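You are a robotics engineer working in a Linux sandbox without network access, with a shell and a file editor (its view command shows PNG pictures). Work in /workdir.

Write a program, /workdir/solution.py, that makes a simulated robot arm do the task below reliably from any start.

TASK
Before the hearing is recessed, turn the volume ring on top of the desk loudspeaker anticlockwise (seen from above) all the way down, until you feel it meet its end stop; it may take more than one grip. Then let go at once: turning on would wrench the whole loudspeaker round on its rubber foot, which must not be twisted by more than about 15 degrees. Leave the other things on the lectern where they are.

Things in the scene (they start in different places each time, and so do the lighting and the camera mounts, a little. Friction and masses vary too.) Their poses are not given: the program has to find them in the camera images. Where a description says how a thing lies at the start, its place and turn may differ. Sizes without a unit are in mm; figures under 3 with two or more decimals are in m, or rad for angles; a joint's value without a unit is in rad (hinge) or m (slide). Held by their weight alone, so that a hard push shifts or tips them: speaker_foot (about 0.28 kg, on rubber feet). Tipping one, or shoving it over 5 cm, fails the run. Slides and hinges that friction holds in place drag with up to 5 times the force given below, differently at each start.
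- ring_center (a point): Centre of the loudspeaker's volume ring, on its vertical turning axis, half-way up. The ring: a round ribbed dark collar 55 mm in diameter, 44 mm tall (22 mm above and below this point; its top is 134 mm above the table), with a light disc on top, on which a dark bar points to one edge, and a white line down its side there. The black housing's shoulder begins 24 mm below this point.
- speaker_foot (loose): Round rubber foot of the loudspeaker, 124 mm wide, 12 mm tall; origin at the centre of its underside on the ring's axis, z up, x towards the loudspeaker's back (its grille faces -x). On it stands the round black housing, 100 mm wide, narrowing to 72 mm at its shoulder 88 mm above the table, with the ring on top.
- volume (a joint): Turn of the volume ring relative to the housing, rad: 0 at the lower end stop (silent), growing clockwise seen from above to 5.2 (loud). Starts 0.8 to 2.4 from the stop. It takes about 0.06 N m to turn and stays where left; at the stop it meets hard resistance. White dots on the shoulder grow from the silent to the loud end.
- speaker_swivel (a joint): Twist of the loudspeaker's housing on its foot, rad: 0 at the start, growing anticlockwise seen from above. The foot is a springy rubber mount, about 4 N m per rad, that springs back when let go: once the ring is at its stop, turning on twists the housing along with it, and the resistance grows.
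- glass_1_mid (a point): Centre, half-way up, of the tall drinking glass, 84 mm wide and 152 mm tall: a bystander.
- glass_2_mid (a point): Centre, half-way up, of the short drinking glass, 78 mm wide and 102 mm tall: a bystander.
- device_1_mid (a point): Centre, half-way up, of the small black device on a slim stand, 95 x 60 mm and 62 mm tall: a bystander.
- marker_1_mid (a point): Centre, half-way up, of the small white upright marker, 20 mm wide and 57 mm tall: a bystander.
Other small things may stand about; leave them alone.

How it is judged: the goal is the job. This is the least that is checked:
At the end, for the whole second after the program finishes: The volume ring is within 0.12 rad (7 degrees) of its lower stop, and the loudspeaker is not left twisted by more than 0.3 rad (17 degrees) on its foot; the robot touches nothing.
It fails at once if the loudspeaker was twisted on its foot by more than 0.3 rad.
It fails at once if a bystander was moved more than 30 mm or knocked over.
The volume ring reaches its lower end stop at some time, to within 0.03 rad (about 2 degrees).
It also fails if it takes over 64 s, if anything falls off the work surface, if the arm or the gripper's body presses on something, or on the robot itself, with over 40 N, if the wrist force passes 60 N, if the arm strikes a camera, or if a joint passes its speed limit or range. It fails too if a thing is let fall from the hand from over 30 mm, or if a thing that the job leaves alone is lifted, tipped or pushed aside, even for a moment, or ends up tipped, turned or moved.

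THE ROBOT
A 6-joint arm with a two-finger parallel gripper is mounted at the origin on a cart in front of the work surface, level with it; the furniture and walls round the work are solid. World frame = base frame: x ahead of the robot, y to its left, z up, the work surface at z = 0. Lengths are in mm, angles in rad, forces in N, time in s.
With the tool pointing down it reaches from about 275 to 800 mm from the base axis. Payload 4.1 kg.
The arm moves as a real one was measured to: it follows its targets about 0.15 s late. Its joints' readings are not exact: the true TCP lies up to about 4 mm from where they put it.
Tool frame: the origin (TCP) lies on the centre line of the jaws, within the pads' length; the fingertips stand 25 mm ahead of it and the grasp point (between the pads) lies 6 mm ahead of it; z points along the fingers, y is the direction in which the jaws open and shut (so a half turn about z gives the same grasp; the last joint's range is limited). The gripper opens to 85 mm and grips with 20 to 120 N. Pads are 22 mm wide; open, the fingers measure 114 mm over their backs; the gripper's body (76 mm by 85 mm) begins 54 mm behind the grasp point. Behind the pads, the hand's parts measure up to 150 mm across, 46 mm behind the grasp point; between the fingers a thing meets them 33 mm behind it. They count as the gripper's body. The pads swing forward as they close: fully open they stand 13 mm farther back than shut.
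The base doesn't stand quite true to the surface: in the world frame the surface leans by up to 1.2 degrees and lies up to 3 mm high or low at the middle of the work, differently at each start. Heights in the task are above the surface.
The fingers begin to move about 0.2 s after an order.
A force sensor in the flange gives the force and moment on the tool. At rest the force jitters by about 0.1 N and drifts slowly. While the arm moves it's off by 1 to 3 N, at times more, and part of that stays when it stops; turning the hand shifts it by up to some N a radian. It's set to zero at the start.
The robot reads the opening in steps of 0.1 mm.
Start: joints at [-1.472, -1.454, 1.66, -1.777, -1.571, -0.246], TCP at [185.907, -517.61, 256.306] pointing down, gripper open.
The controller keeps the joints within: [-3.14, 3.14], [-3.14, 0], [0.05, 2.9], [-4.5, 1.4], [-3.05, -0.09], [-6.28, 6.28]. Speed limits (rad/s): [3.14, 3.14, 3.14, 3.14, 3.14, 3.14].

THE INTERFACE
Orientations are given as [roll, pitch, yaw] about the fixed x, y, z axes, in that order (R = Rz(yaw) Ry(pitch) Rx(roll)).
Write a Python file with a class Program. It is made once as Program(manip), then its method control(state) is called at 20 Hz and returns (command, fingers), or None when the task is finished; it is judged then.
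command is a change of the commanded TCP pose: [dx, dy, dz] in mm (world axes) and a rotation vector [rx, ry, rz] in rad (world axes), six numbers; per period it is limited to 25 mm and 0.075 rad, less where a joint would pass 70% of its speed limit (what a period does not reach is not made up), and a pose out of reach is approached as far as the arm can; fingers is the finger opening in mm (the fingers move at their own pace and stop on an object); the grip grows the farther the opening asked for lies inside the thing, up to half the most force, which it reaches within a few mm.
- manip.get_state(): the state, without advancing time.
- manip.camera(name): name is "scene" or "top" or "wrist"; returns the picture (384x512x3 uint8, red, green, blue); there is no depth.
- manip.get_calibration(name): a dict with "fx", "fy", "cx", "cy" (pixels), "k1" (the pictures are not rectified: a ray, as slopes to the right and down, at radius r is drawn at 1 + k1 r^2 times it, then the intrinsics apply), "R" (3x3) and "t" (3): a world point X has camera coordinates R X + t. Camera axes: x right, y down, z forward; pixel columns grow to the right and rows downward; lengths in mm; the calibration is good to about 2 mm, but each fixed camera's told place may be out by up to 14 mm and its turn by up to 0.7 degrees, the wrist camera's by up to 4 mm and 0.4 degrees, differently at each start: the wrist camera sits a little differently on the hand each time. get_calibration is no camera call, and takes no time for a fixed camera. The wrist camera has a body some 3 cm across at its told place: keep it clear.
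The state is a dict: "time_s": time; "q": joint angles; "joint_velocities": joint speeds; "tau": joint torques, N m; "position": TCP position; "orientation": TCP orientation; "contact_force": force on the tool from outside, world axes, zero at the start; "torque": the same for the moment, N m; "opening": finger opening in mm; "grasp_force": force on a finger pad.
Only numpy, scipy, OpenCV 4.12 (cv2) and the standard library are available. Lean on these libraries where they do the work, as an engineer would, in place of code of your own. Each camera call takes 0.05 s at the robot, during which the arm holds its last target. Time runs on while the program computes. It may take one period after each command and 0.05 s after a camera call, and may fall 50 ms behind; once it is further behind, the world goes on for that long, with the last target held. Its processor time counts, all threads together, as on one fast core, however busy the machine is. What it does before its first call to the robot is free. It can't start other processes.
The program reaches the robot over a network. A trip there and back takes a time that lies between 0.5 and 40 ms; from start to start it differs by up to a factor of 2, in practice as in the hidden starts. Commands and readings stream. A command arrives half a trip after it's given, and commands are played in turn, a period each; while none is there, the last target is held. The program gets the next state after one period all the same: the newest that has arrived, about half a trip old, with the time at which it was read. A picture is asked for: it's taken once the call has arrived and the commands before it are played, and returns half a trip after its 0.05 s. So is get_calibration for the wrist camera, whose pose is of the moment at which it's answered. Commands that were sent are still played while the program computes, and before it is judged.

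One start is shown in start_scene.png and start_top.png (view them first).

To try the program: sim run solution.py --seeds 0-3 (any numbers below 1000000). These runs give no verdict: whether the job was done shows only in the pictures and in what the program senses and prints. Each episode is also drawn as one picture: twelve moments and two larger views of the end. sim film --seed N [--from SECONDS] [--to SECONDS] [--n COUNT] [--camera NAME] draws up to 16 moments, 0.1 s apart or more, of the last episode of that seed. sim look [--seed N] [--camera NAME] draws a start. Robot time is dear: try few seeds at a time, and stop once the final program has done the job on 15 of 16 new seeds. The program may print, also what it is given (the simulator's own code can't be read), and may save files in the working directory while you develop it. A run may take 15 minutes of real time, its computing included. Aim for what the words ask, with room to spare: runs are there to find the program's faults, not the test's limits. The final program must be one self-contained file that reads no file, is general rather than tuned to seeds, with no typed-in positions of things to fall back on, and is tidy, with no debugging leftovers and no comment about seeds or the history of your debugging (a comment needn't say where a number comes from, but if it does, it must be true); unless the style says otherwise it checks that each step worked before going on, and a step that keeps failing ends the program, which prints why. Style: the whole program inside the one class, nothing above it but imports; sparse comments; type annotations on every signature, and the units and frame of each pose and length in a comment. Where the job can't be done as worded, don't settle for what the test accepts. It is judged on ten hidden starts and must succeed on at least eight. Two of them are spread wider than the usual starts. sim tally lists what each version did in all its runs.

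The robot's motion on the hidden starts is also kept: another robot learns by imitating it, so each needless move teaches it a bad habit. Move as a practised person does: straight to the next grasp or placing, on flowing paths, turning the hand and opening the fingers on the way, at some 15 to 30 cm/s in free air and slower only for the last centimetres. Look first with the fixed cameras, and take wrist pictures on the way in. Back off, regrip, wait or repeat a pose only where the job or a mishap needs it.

View /workdir/start_scene.png

View /workdir/start_top.png

```bash
cd /workdir; ls -la; sim --help; sim run --help; sim look --help; sim film --help; nproc; python3 -c "import cv2,scipy,numpy;print(cv2.__version__,scipy.__version__,numpy.__version__)"
```

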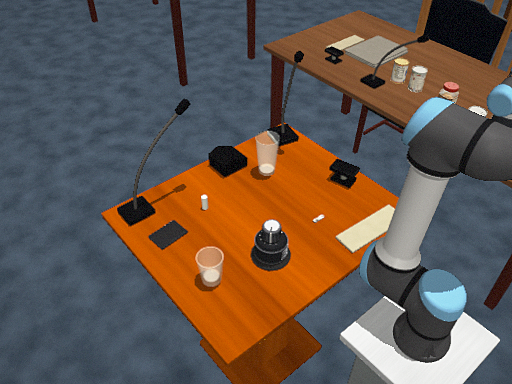

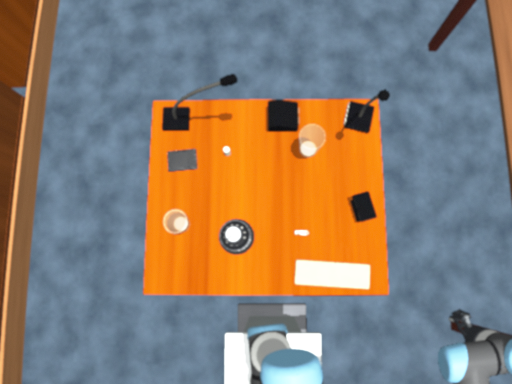

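```text
total 584
drwxr-xr-x  3 agent agent   4096 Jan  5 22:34 .
drwxr-xr-x 23 root  root    4096 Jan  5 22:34 ..
drwxr-xr-x  2 agent agent   4096 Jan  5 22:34 pics
-rw-r--r--  1 agent agent 347004 Jan  1  1970 start_scene.png
-rw-r--r--  1 agent agent 237564 Jan  1  1970 start_top.png
usage: sim [-h] {run,look,film,tally} ...

positional arguments:
  {run,look,film,tally}

options:
  -h, --help            show this help message and exit
usage: sim run [-h] [--seeds SEEDS] [--film] program

positional arguments:
  program

options:
  -h, --help     show this help message and exit
  --seeds SEEDS
  --film
usage: sim look [-h] [--seed SEED] [--camera CAMERA]

options:
  -h, --help       show this help message and exit
  --seed SEED
  --camera CAMERA
usage: sim film [-h] [--seed SEED] [--from START] [--to STOP] [--n N]
                [--camera CAMERA]

options:
  -h, --help       show this help message and exit
  --seed SEED
  --from START
  --to STOP
  --n N
  --camera CAMERA
4
4.12.0 1.16.1 2.3.5
```

```bash
cd /workdir; mkdir -p dev; cat > probe.py <<'E'
import numpy as np, cv2, pickle, time
class Program:
    def __init__(s, m):
        s.m=m
    def control(s, st):
        d={'st':st}
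        for n in ('scene','top','wrist'):
            d[n]=s.m.camera(n); d[n+'_c']=s.m.get_calibration(n)
        k=int(time.time()*1000)
        pickle.dump(d,open(f'/workdir/dev/start_{k}.pkl','wb'))
        np.set_printoptions(precision=3,suppress=True)
        print(k,st)
        for n in ('scene','top','wrist'):
            c=d[n+'_c'];print(n,c,-np.array(c['R']).T@c['t'])
        return None
E
sim run probe.py --seeds 0-2; for s in 3 4 5 6 7 8; do sim look --seed $s; done; ls pics dev
```

```text
seed 0: ran (1.47 s)
  peaks (forces smoothed over 0.04 s; joint_speed as a share of its limit): {'wrist_N': 0.02, 'joint_speed': 0.0}
  printed:
    1799188484321 {'time_s': 0.0, 'q': array([-1.472, -1.454,  1.66 , -1.777, -1.571, -0.246]), 'joint_velocities': array([ 0.   , -0.   , -0.001, -0.   , -0.001, -0.   ]), 'tau': array([ -0.163, -27.355, -22.732,  -2.559,  -0.009,   0.013]), 'position': array([ 185.907, -517.606,  256.302]), 'orientation': array([ 3.142,  0.   , -1.226]), 'contact_force': array([0., 0., 0.]), 'torque': array([-0.   , -0.001,  0.001]), 'grasp_force': 0.0, 'opening': 85.44500000000001}
    scene {'fx': 473.9428119138447, 'fy': 473.9428119138447, 'cx': 259.8436420826778, 'cy': 192.28607398807856, 'k1': -0.05839016771899343, 'R': array([[-0.7  , -0.714, -0.029],
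           [-0.477,  0.497, -0.725],
           [ 0.532, -0.493, -0.688]]), 't': array([ 417.267,  339.877, 1253.234])} [-212.733  747.416 1120.864]
    top {'fx': 406.3670252820769, 'fy': 406.3670252820769, 'cx': 260.95655149994207, 'cy': 185.4666960597638, 'k1': -0.0768992435106728, 'R': array([[-0.003, -1.   , -0.009],
           [-0.986,  0.005, -0.164],
           [ 0.164,  0.009, -0.986]]), 't': array([  41.561,  638.02 , 1308.031])} [ 415.332   27.04  1395.174]
    wrist {'fx': 380.8383550559607, 'fy': 380.8383550559607, 'cx': 254.84971227350553, 'cy': 192.36081787547724, 'k1': -0.11016896327430262, 'R': array([[-0.941, -0.338, -0.   ],
           [-0.324,  0.901,  0.289],
           [-0.097,  0.272, -0.957]]), 't': array([ 20.652, 488.85 , 539.291])} [ 230.306 -579.938  375.323]
seed 1: ran (1.47 s)
  peaks (forces smoothed over 0.04 s; joint_speed as a share of its limit): {'wrist_N': 0.04, 'joint_speed': 0.0}
  printed:
    1799188484272 {'time_s': 0.0, 'q': array([-1.472, -1.454,  1.66 , -1.777, -1.571, -0.246]), 'joint_velocities': array([-0.   ,  0.   , -0.002,  0.001,  0.   ,  0.001]), 'tau': array([  0.499, -27.806, -22.651,  -2.537,   0.056,   0.031]), 'position': array([ 185.907, -517.613,  256.309]), 'orientation': array([ 3.142, -0.   , -1.226]), 'contact_force': array([0., 0., 0.]), 'torque': array([0.012, 0.008, 0.005]), 'grasp_force': 0.0, 'opening': 85.44500000000001}
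    scene {'fx': 473.9428119138447, 'fy': 473.9428119138447, 'cx': 259.8436420826778, 'cy': 192.28607398807856, 'k1': -0.05839016771899343, 'R': array([[-0.666, -0.746,  0.004],
           [-0.513,  0.454, -0.728],
           [ 0.541, -0.487, -0.685]]), 't': array([ 461.871,  368.477, 1241.221])} [-175.093  781.783 1117.088]
    top {'fx': 406.3670252820769, 'fy': 406.3670252820769, 'cx': 260.95655149994207, 'cy': 185.4666960597638, 'k1': -0.0768992435106728, 'R': array([[-0.019, -1.   ,  0.   ],
           [-0.992,  0.019, -0.124],
           [ 0.124, -0.003, -0.992]]), 't': array([  44.222,  595.465, 1320.963])} [ 427.633   36.413 1384.66 ]
    wrist {'fx': 380.8383550559607, 'fy': 380.8383550559607, 'cx': 254.84971227350553, 'cy': 192.36081787547724, 'k1': -0.11016896327430262, 'R': array([[-0.941, -0.338, -0.   ],
           [-0.324,  0.901,  0.289],
           [-0.097,  0.272, -0.957]]), 't': array([ 20.647, 488.849, 539.293])} [ 230.3   -579.939  375.325]
seed 2: ran (1.48 s)
  peaks (forces smoothed over 0.04 s; joint_speed as a share of its limit): {'wrist_N': 0.02, 'joint_speed': 0.0}
  printed:
    1799188484163 {'time_s': 0.0, 'q': array([-1.472, -1.454,  1.66 , -1.777, -1.571, -0.246]), 'joint_velocities': array([-0.   , -0.   , -0.   ,  0.001, -0.   , -0.001]), 'tau': array([ -0.317, -27.335, -22.745,  -2.564,  -0.013,  -0.024]), 'position': array([ 185.913, -517.604,  256.302]), 'orientation': array([ 3.142,  0.   , -1.226]), 'contact_force': array([0., 0., 0.]), 'torque': array([-0.   ,  0.002,  0.001]), 'grasp_force': 0.0, 'opening': 85.44500000000001}
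    scene {'fx': 473.9428119138447, 'fy': 473.9428119138447, 'cx': 259.8436420826778, 'cy': 192.28607398807856, 'k1': -0.05839016771899343, 'R': array([[-0.672, -0.74 , -0.016],
           [-0.5  ,  0.47 , -0.727],
           [ 0.546, -0.48 , -0.686]]), 't': array([ 423.106,  346.898, 1249.844])} [-224.275  750.537 1117.077]
    top {'fx': 406.3670252820769, 'fy': 406.3670252820769, 'cx': 260.95655149994207, 'cy': 185.4666960597638, 'k1': -0.0768992435106728, 'R': array([[-0.03 , -0.999, -0.024],
           [-0.985,  0.034, -0.167],
           [ 0.167,  0.018, -0.986]]), 't': array([  49.259,  623.308, 1331.768])} [ 393.025    3.864 1417.767]
    wrist {'fx': 380.8383550559607, 'fy': 380.8383550559607, 'cx': 254.84971227350553, 'cy': 192.36081787547724, 'k1': -0.11016896327430262, 'R': array([[-0.941, -0.338, -0.   ],
           [-0.324,  0.901,  0.289],
           [-0.097,  0.272, -0.957]]), 't': array([ 20.641, 488.85 , 539.294])} [ 230.296 -579.942  375.326]
3 run
picture: /workdir/pics/look_1.png
picture: /workdir/pics/look_2.png
picture: /workdir/pics/look_3.png
picture: /workdir/pics/look_4.png
picture: /workdir/pics/look_5.png
picture: /workdir/pics/look_6.png
dev:
start_1799188484163.pkl
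start_1799188484272.pkl
start_1799188484321.pkl

pics:
look_1.png
look_2.png
look_3.png
look_4.png
look_5.png
look_6.png
```

```bash
cd /workdir; for s in 3 4 5 6 7 8 9 10 11 12 13 14; do sim look --seed $s --camera top; done; for s in 9 10 11 12 13 14; do sim look --seed $s; done; python3 -c "
import cv2,numpy as np,pickle,glob
I=[cv2.imread(f'pics/look_{i}.png') for i in range(1,25)]
print([i.shape for i in I])
S=I[:6]+I[18:];T=I[6:18]
for n,L in (('S',S),('T',T)):
  cv2.imwrite(f'dev/{n}.png',np.vstack([np.hstack(L[i:i+3]) for i in range(0,12,3)]))
D=[pickle.load(open(f,'rb')) for f in sorted(glob.glob('dev/start*'))]
cv2.imwrite('dev/P.png',np.vstack([np.hstack([d[n] for n in ('scene','top','wrist')]) for d in D])[...,::-1])
"
```

View /workdir/dev/S.png

View /workdir/dev/T.png

View /workdir/dev/P.png

```text
picture: /workdir/pics/look_7.png
picture: /workdir/pics/look_8.png
picture: /workdir/pics/look_9.png
picture: /workdir/pics/look_10.png
picture: /workdir/pics/look_11.png
picture: /workdir/pics/look_12.png
picture: /workdir/pics/look_13.png
picture: /workdir/pics/look_14.png
picture: /workdir/pics/look_15.png
picture: /workdir/pics/look_16.png
picture: /workdir/pics/look_17.png
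picture: /workdir/pics/look_18.png
picture: /workdir/pics/look_19.png
picture: /workdir/pics/look_20.png
picture: /workdir/pics/look_21.png
picture: /workdir/pics/look_22.png
picture: /workdir/pics/look_23.png
picture: /workdir/pics/look_24.png
[(384, 512, 3), (384, 512, 3), (384, 512, 3), (384, 512, 3), (384, 512, 3), (384, 512, 3), (384, 512, 3), (384, 512, 3), (384, 512, 3), (384, 512, 3), (384, 512, 3), (384, 512, 3), (384, 512, 3), (384, 512, 3), (384, 512, 3), (384, 512, 3), (384, 512, 3), (384, 512, 3), (384, 512, 3), (384, 512, 3), (384, 512, 3), (384, 512, 3), (384, 512, 3), (384, 512, 3)]
```

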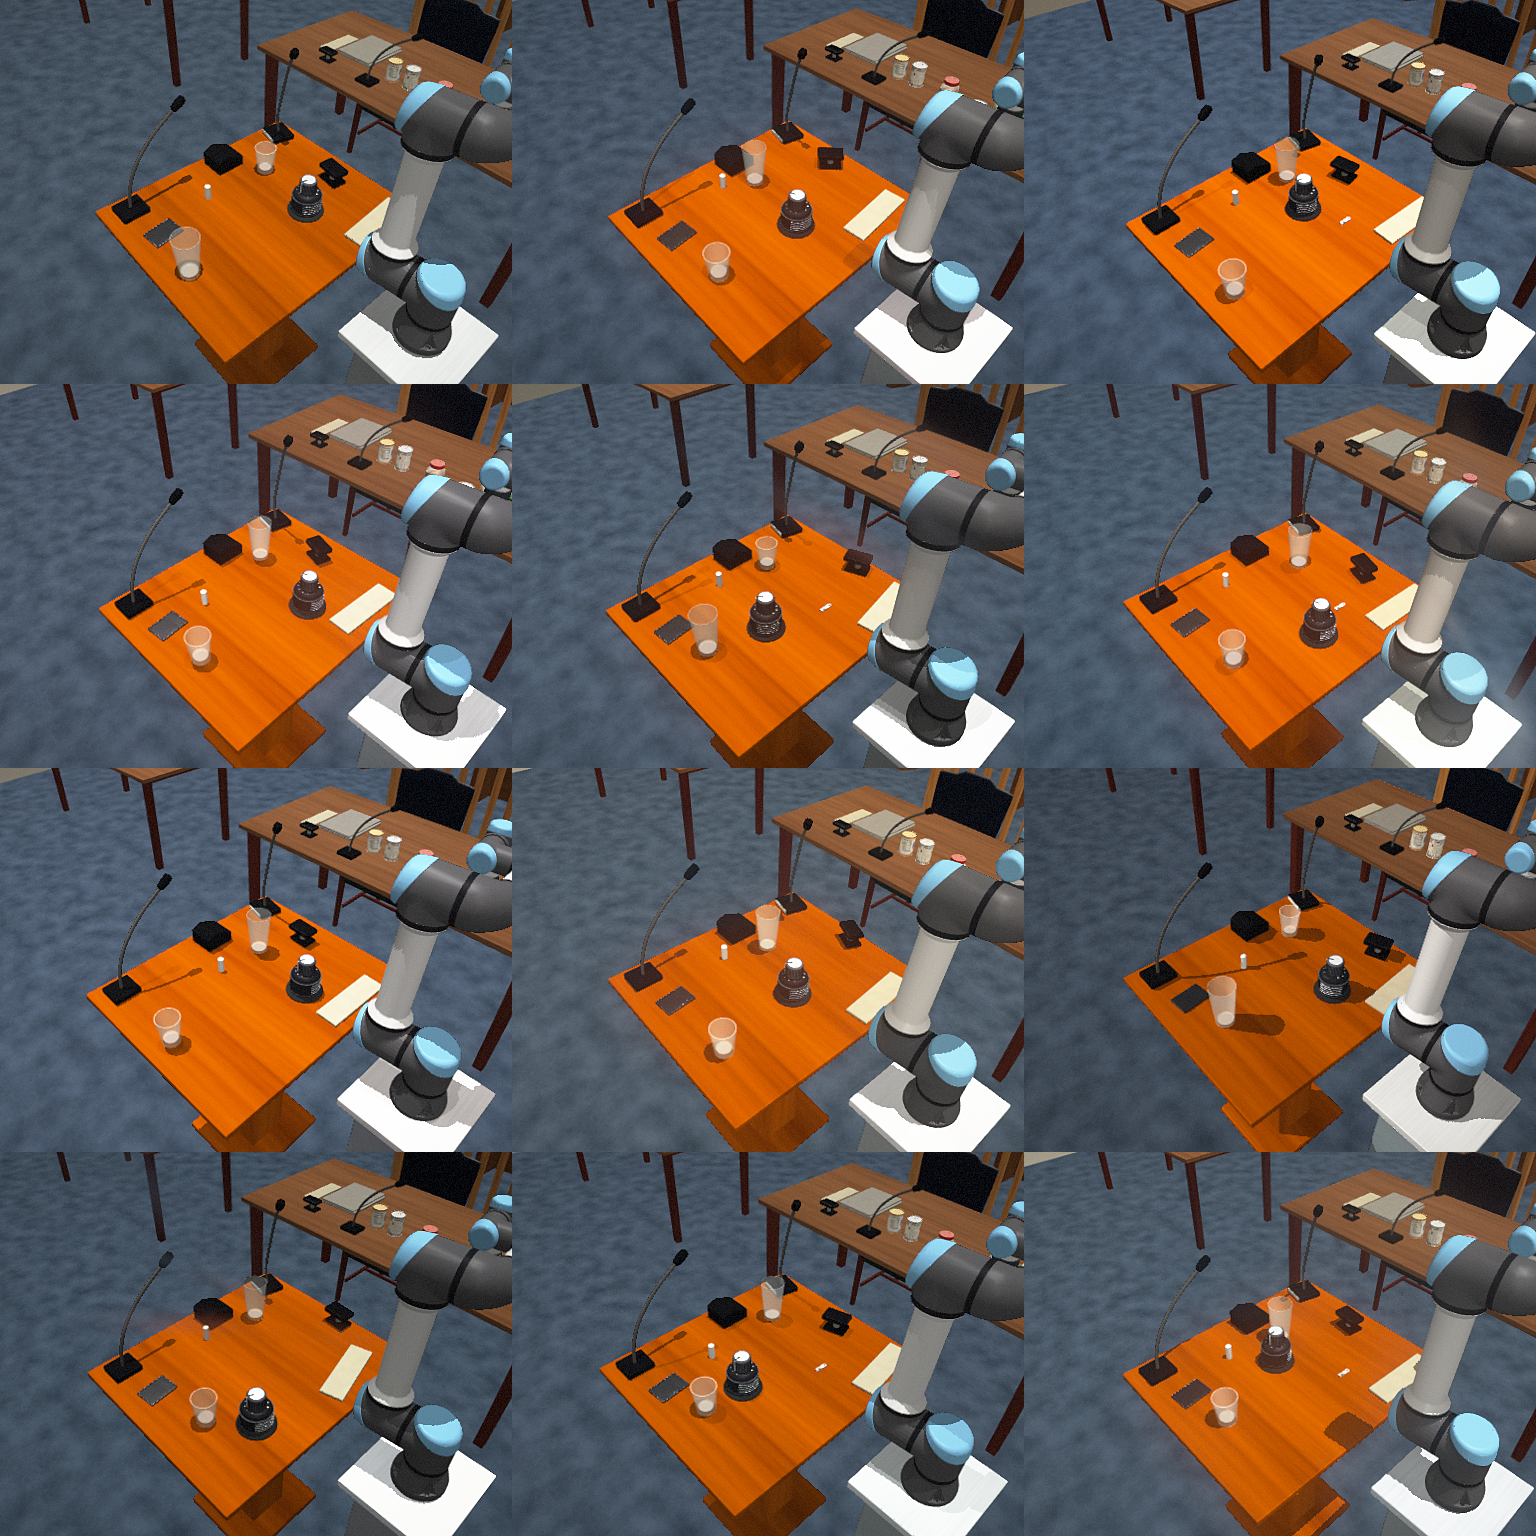

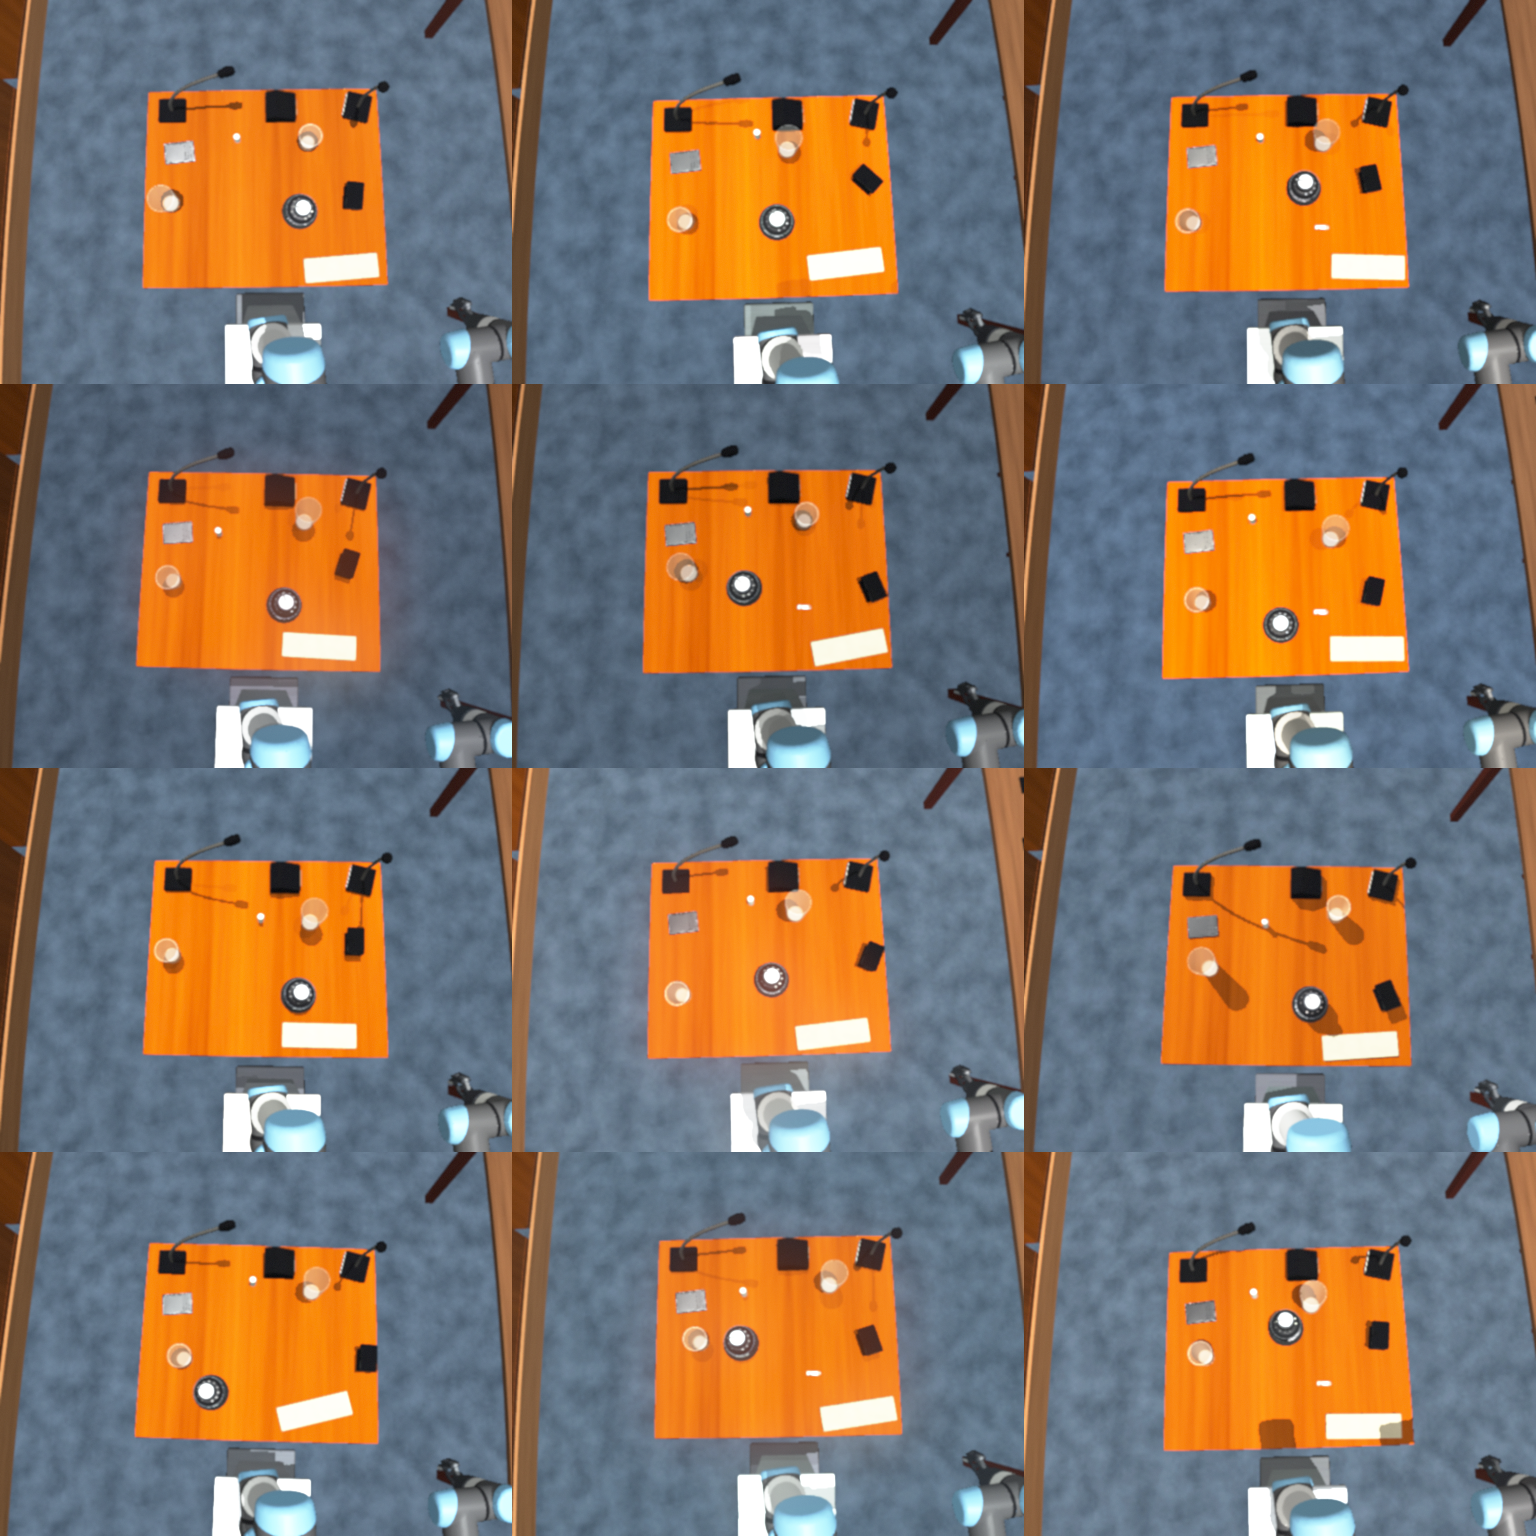

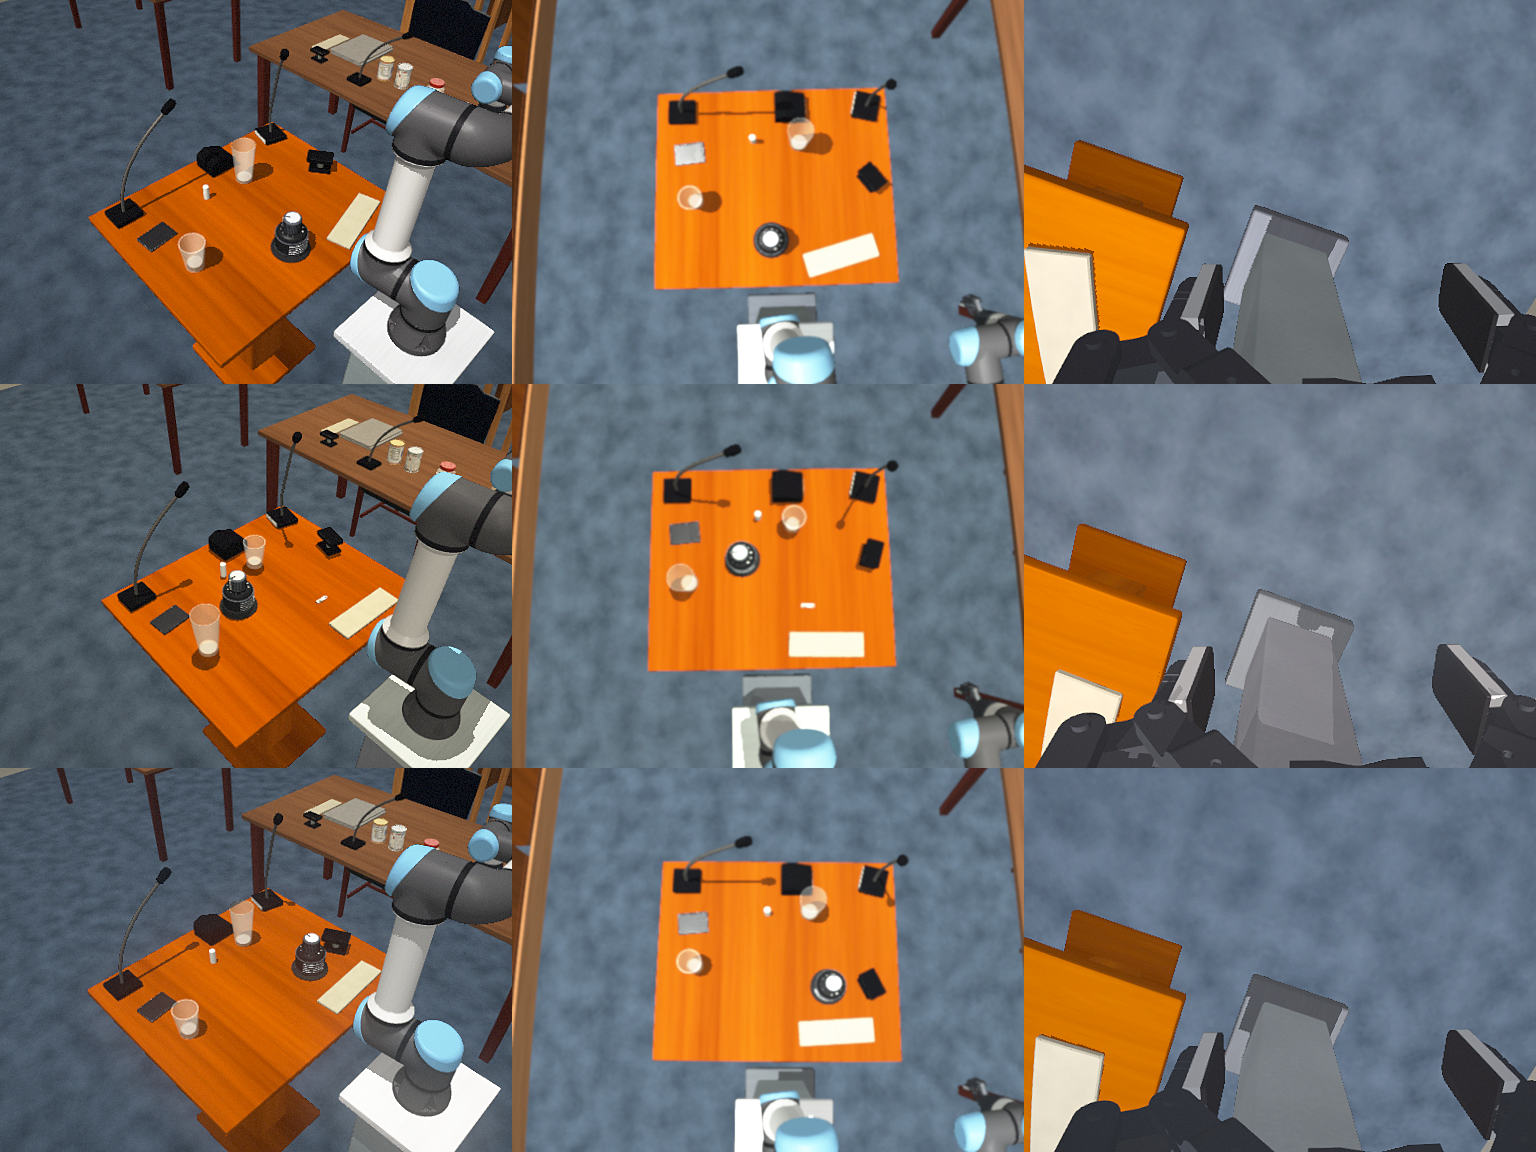

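```bash
cd /workdir; cat > dev/z.py <<'E'
import cv2,numpy as np,pickle,glob
from scipy.spatial.transform import Rotation as Ro
D=[pickle.load(open(f,'rb')) for f in sorted(glob.glob('dev/start*'))]
rows=[]
for d in D:
    c=d['wrist_c'];st=d['st'];Rt=Ro.from_euler('xyz',st['orientation']).as_matrix()
    R=c['R']@Rt;t=c['R']@st['position']+c['t'];print(R,-R.T@t)
    im=cv2.resize((255*(d['wrist']/255)**.6).astype('uint8'),None,fx=5,fy=5,interpolation=cv2.INTER_CUBIC)
    for s in(-1,1):
        P=np.array([[11,s*42.7,12],[-11,s*42.7,12],[-11,s*42.7,-25.5],[11,s*42.7,-25.5]])
        X=P@R.T+t;x=X[:,:2]/X[:,2:];x*=1+c['k1']*(x**2).sum(1,keepdims=True);u=x*c['fx']+[c['cx'],c['cy']]
        cv2.polylines(im,[np.int32(u*5+2)],True,(255,0,0))
    rows.append(np.hstack([im[1200:,650:1300],im[1200:,1910:]]))
cv2.imwrite('dev/z.png',np.vstack(rows)[...,::-1])
E
python3 dev/z.py
```

View /workdir/dev/z.png

```text
[[ 3.06190769e-04  9.99999902e-01  3.18580889e-04]
 [-9.57477587e-01  3.85083782e-04 -2.88507403e-01]
 [-2.88507497e-01 -2.16695757e-04  9.57477612e-01]] [  73.66950843  -20.69913319 -119.02505621]
[[ 3.18100880e-04  9.99999897e-01  3.24170403e-04]
 [-9.57470887e-01  3.98105137e-04 -2.88529622e-01]
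 [-2.88529721e-01 -2.18602197e-04  9.57470914e-01]] [  73.66451987  -20.71302696 -119.01522572]
[[ 3.06053921e-04  9.99999902e-01  3.18570987e-04]
 [-9.57477596e-01  3.84949889e-04 -2.88507374e-01]
 [-2.88507469e-01 -2.16725770e-04  9.57477620e-01]] [  73.66921515  -20.71688207 -119.02207645]
```

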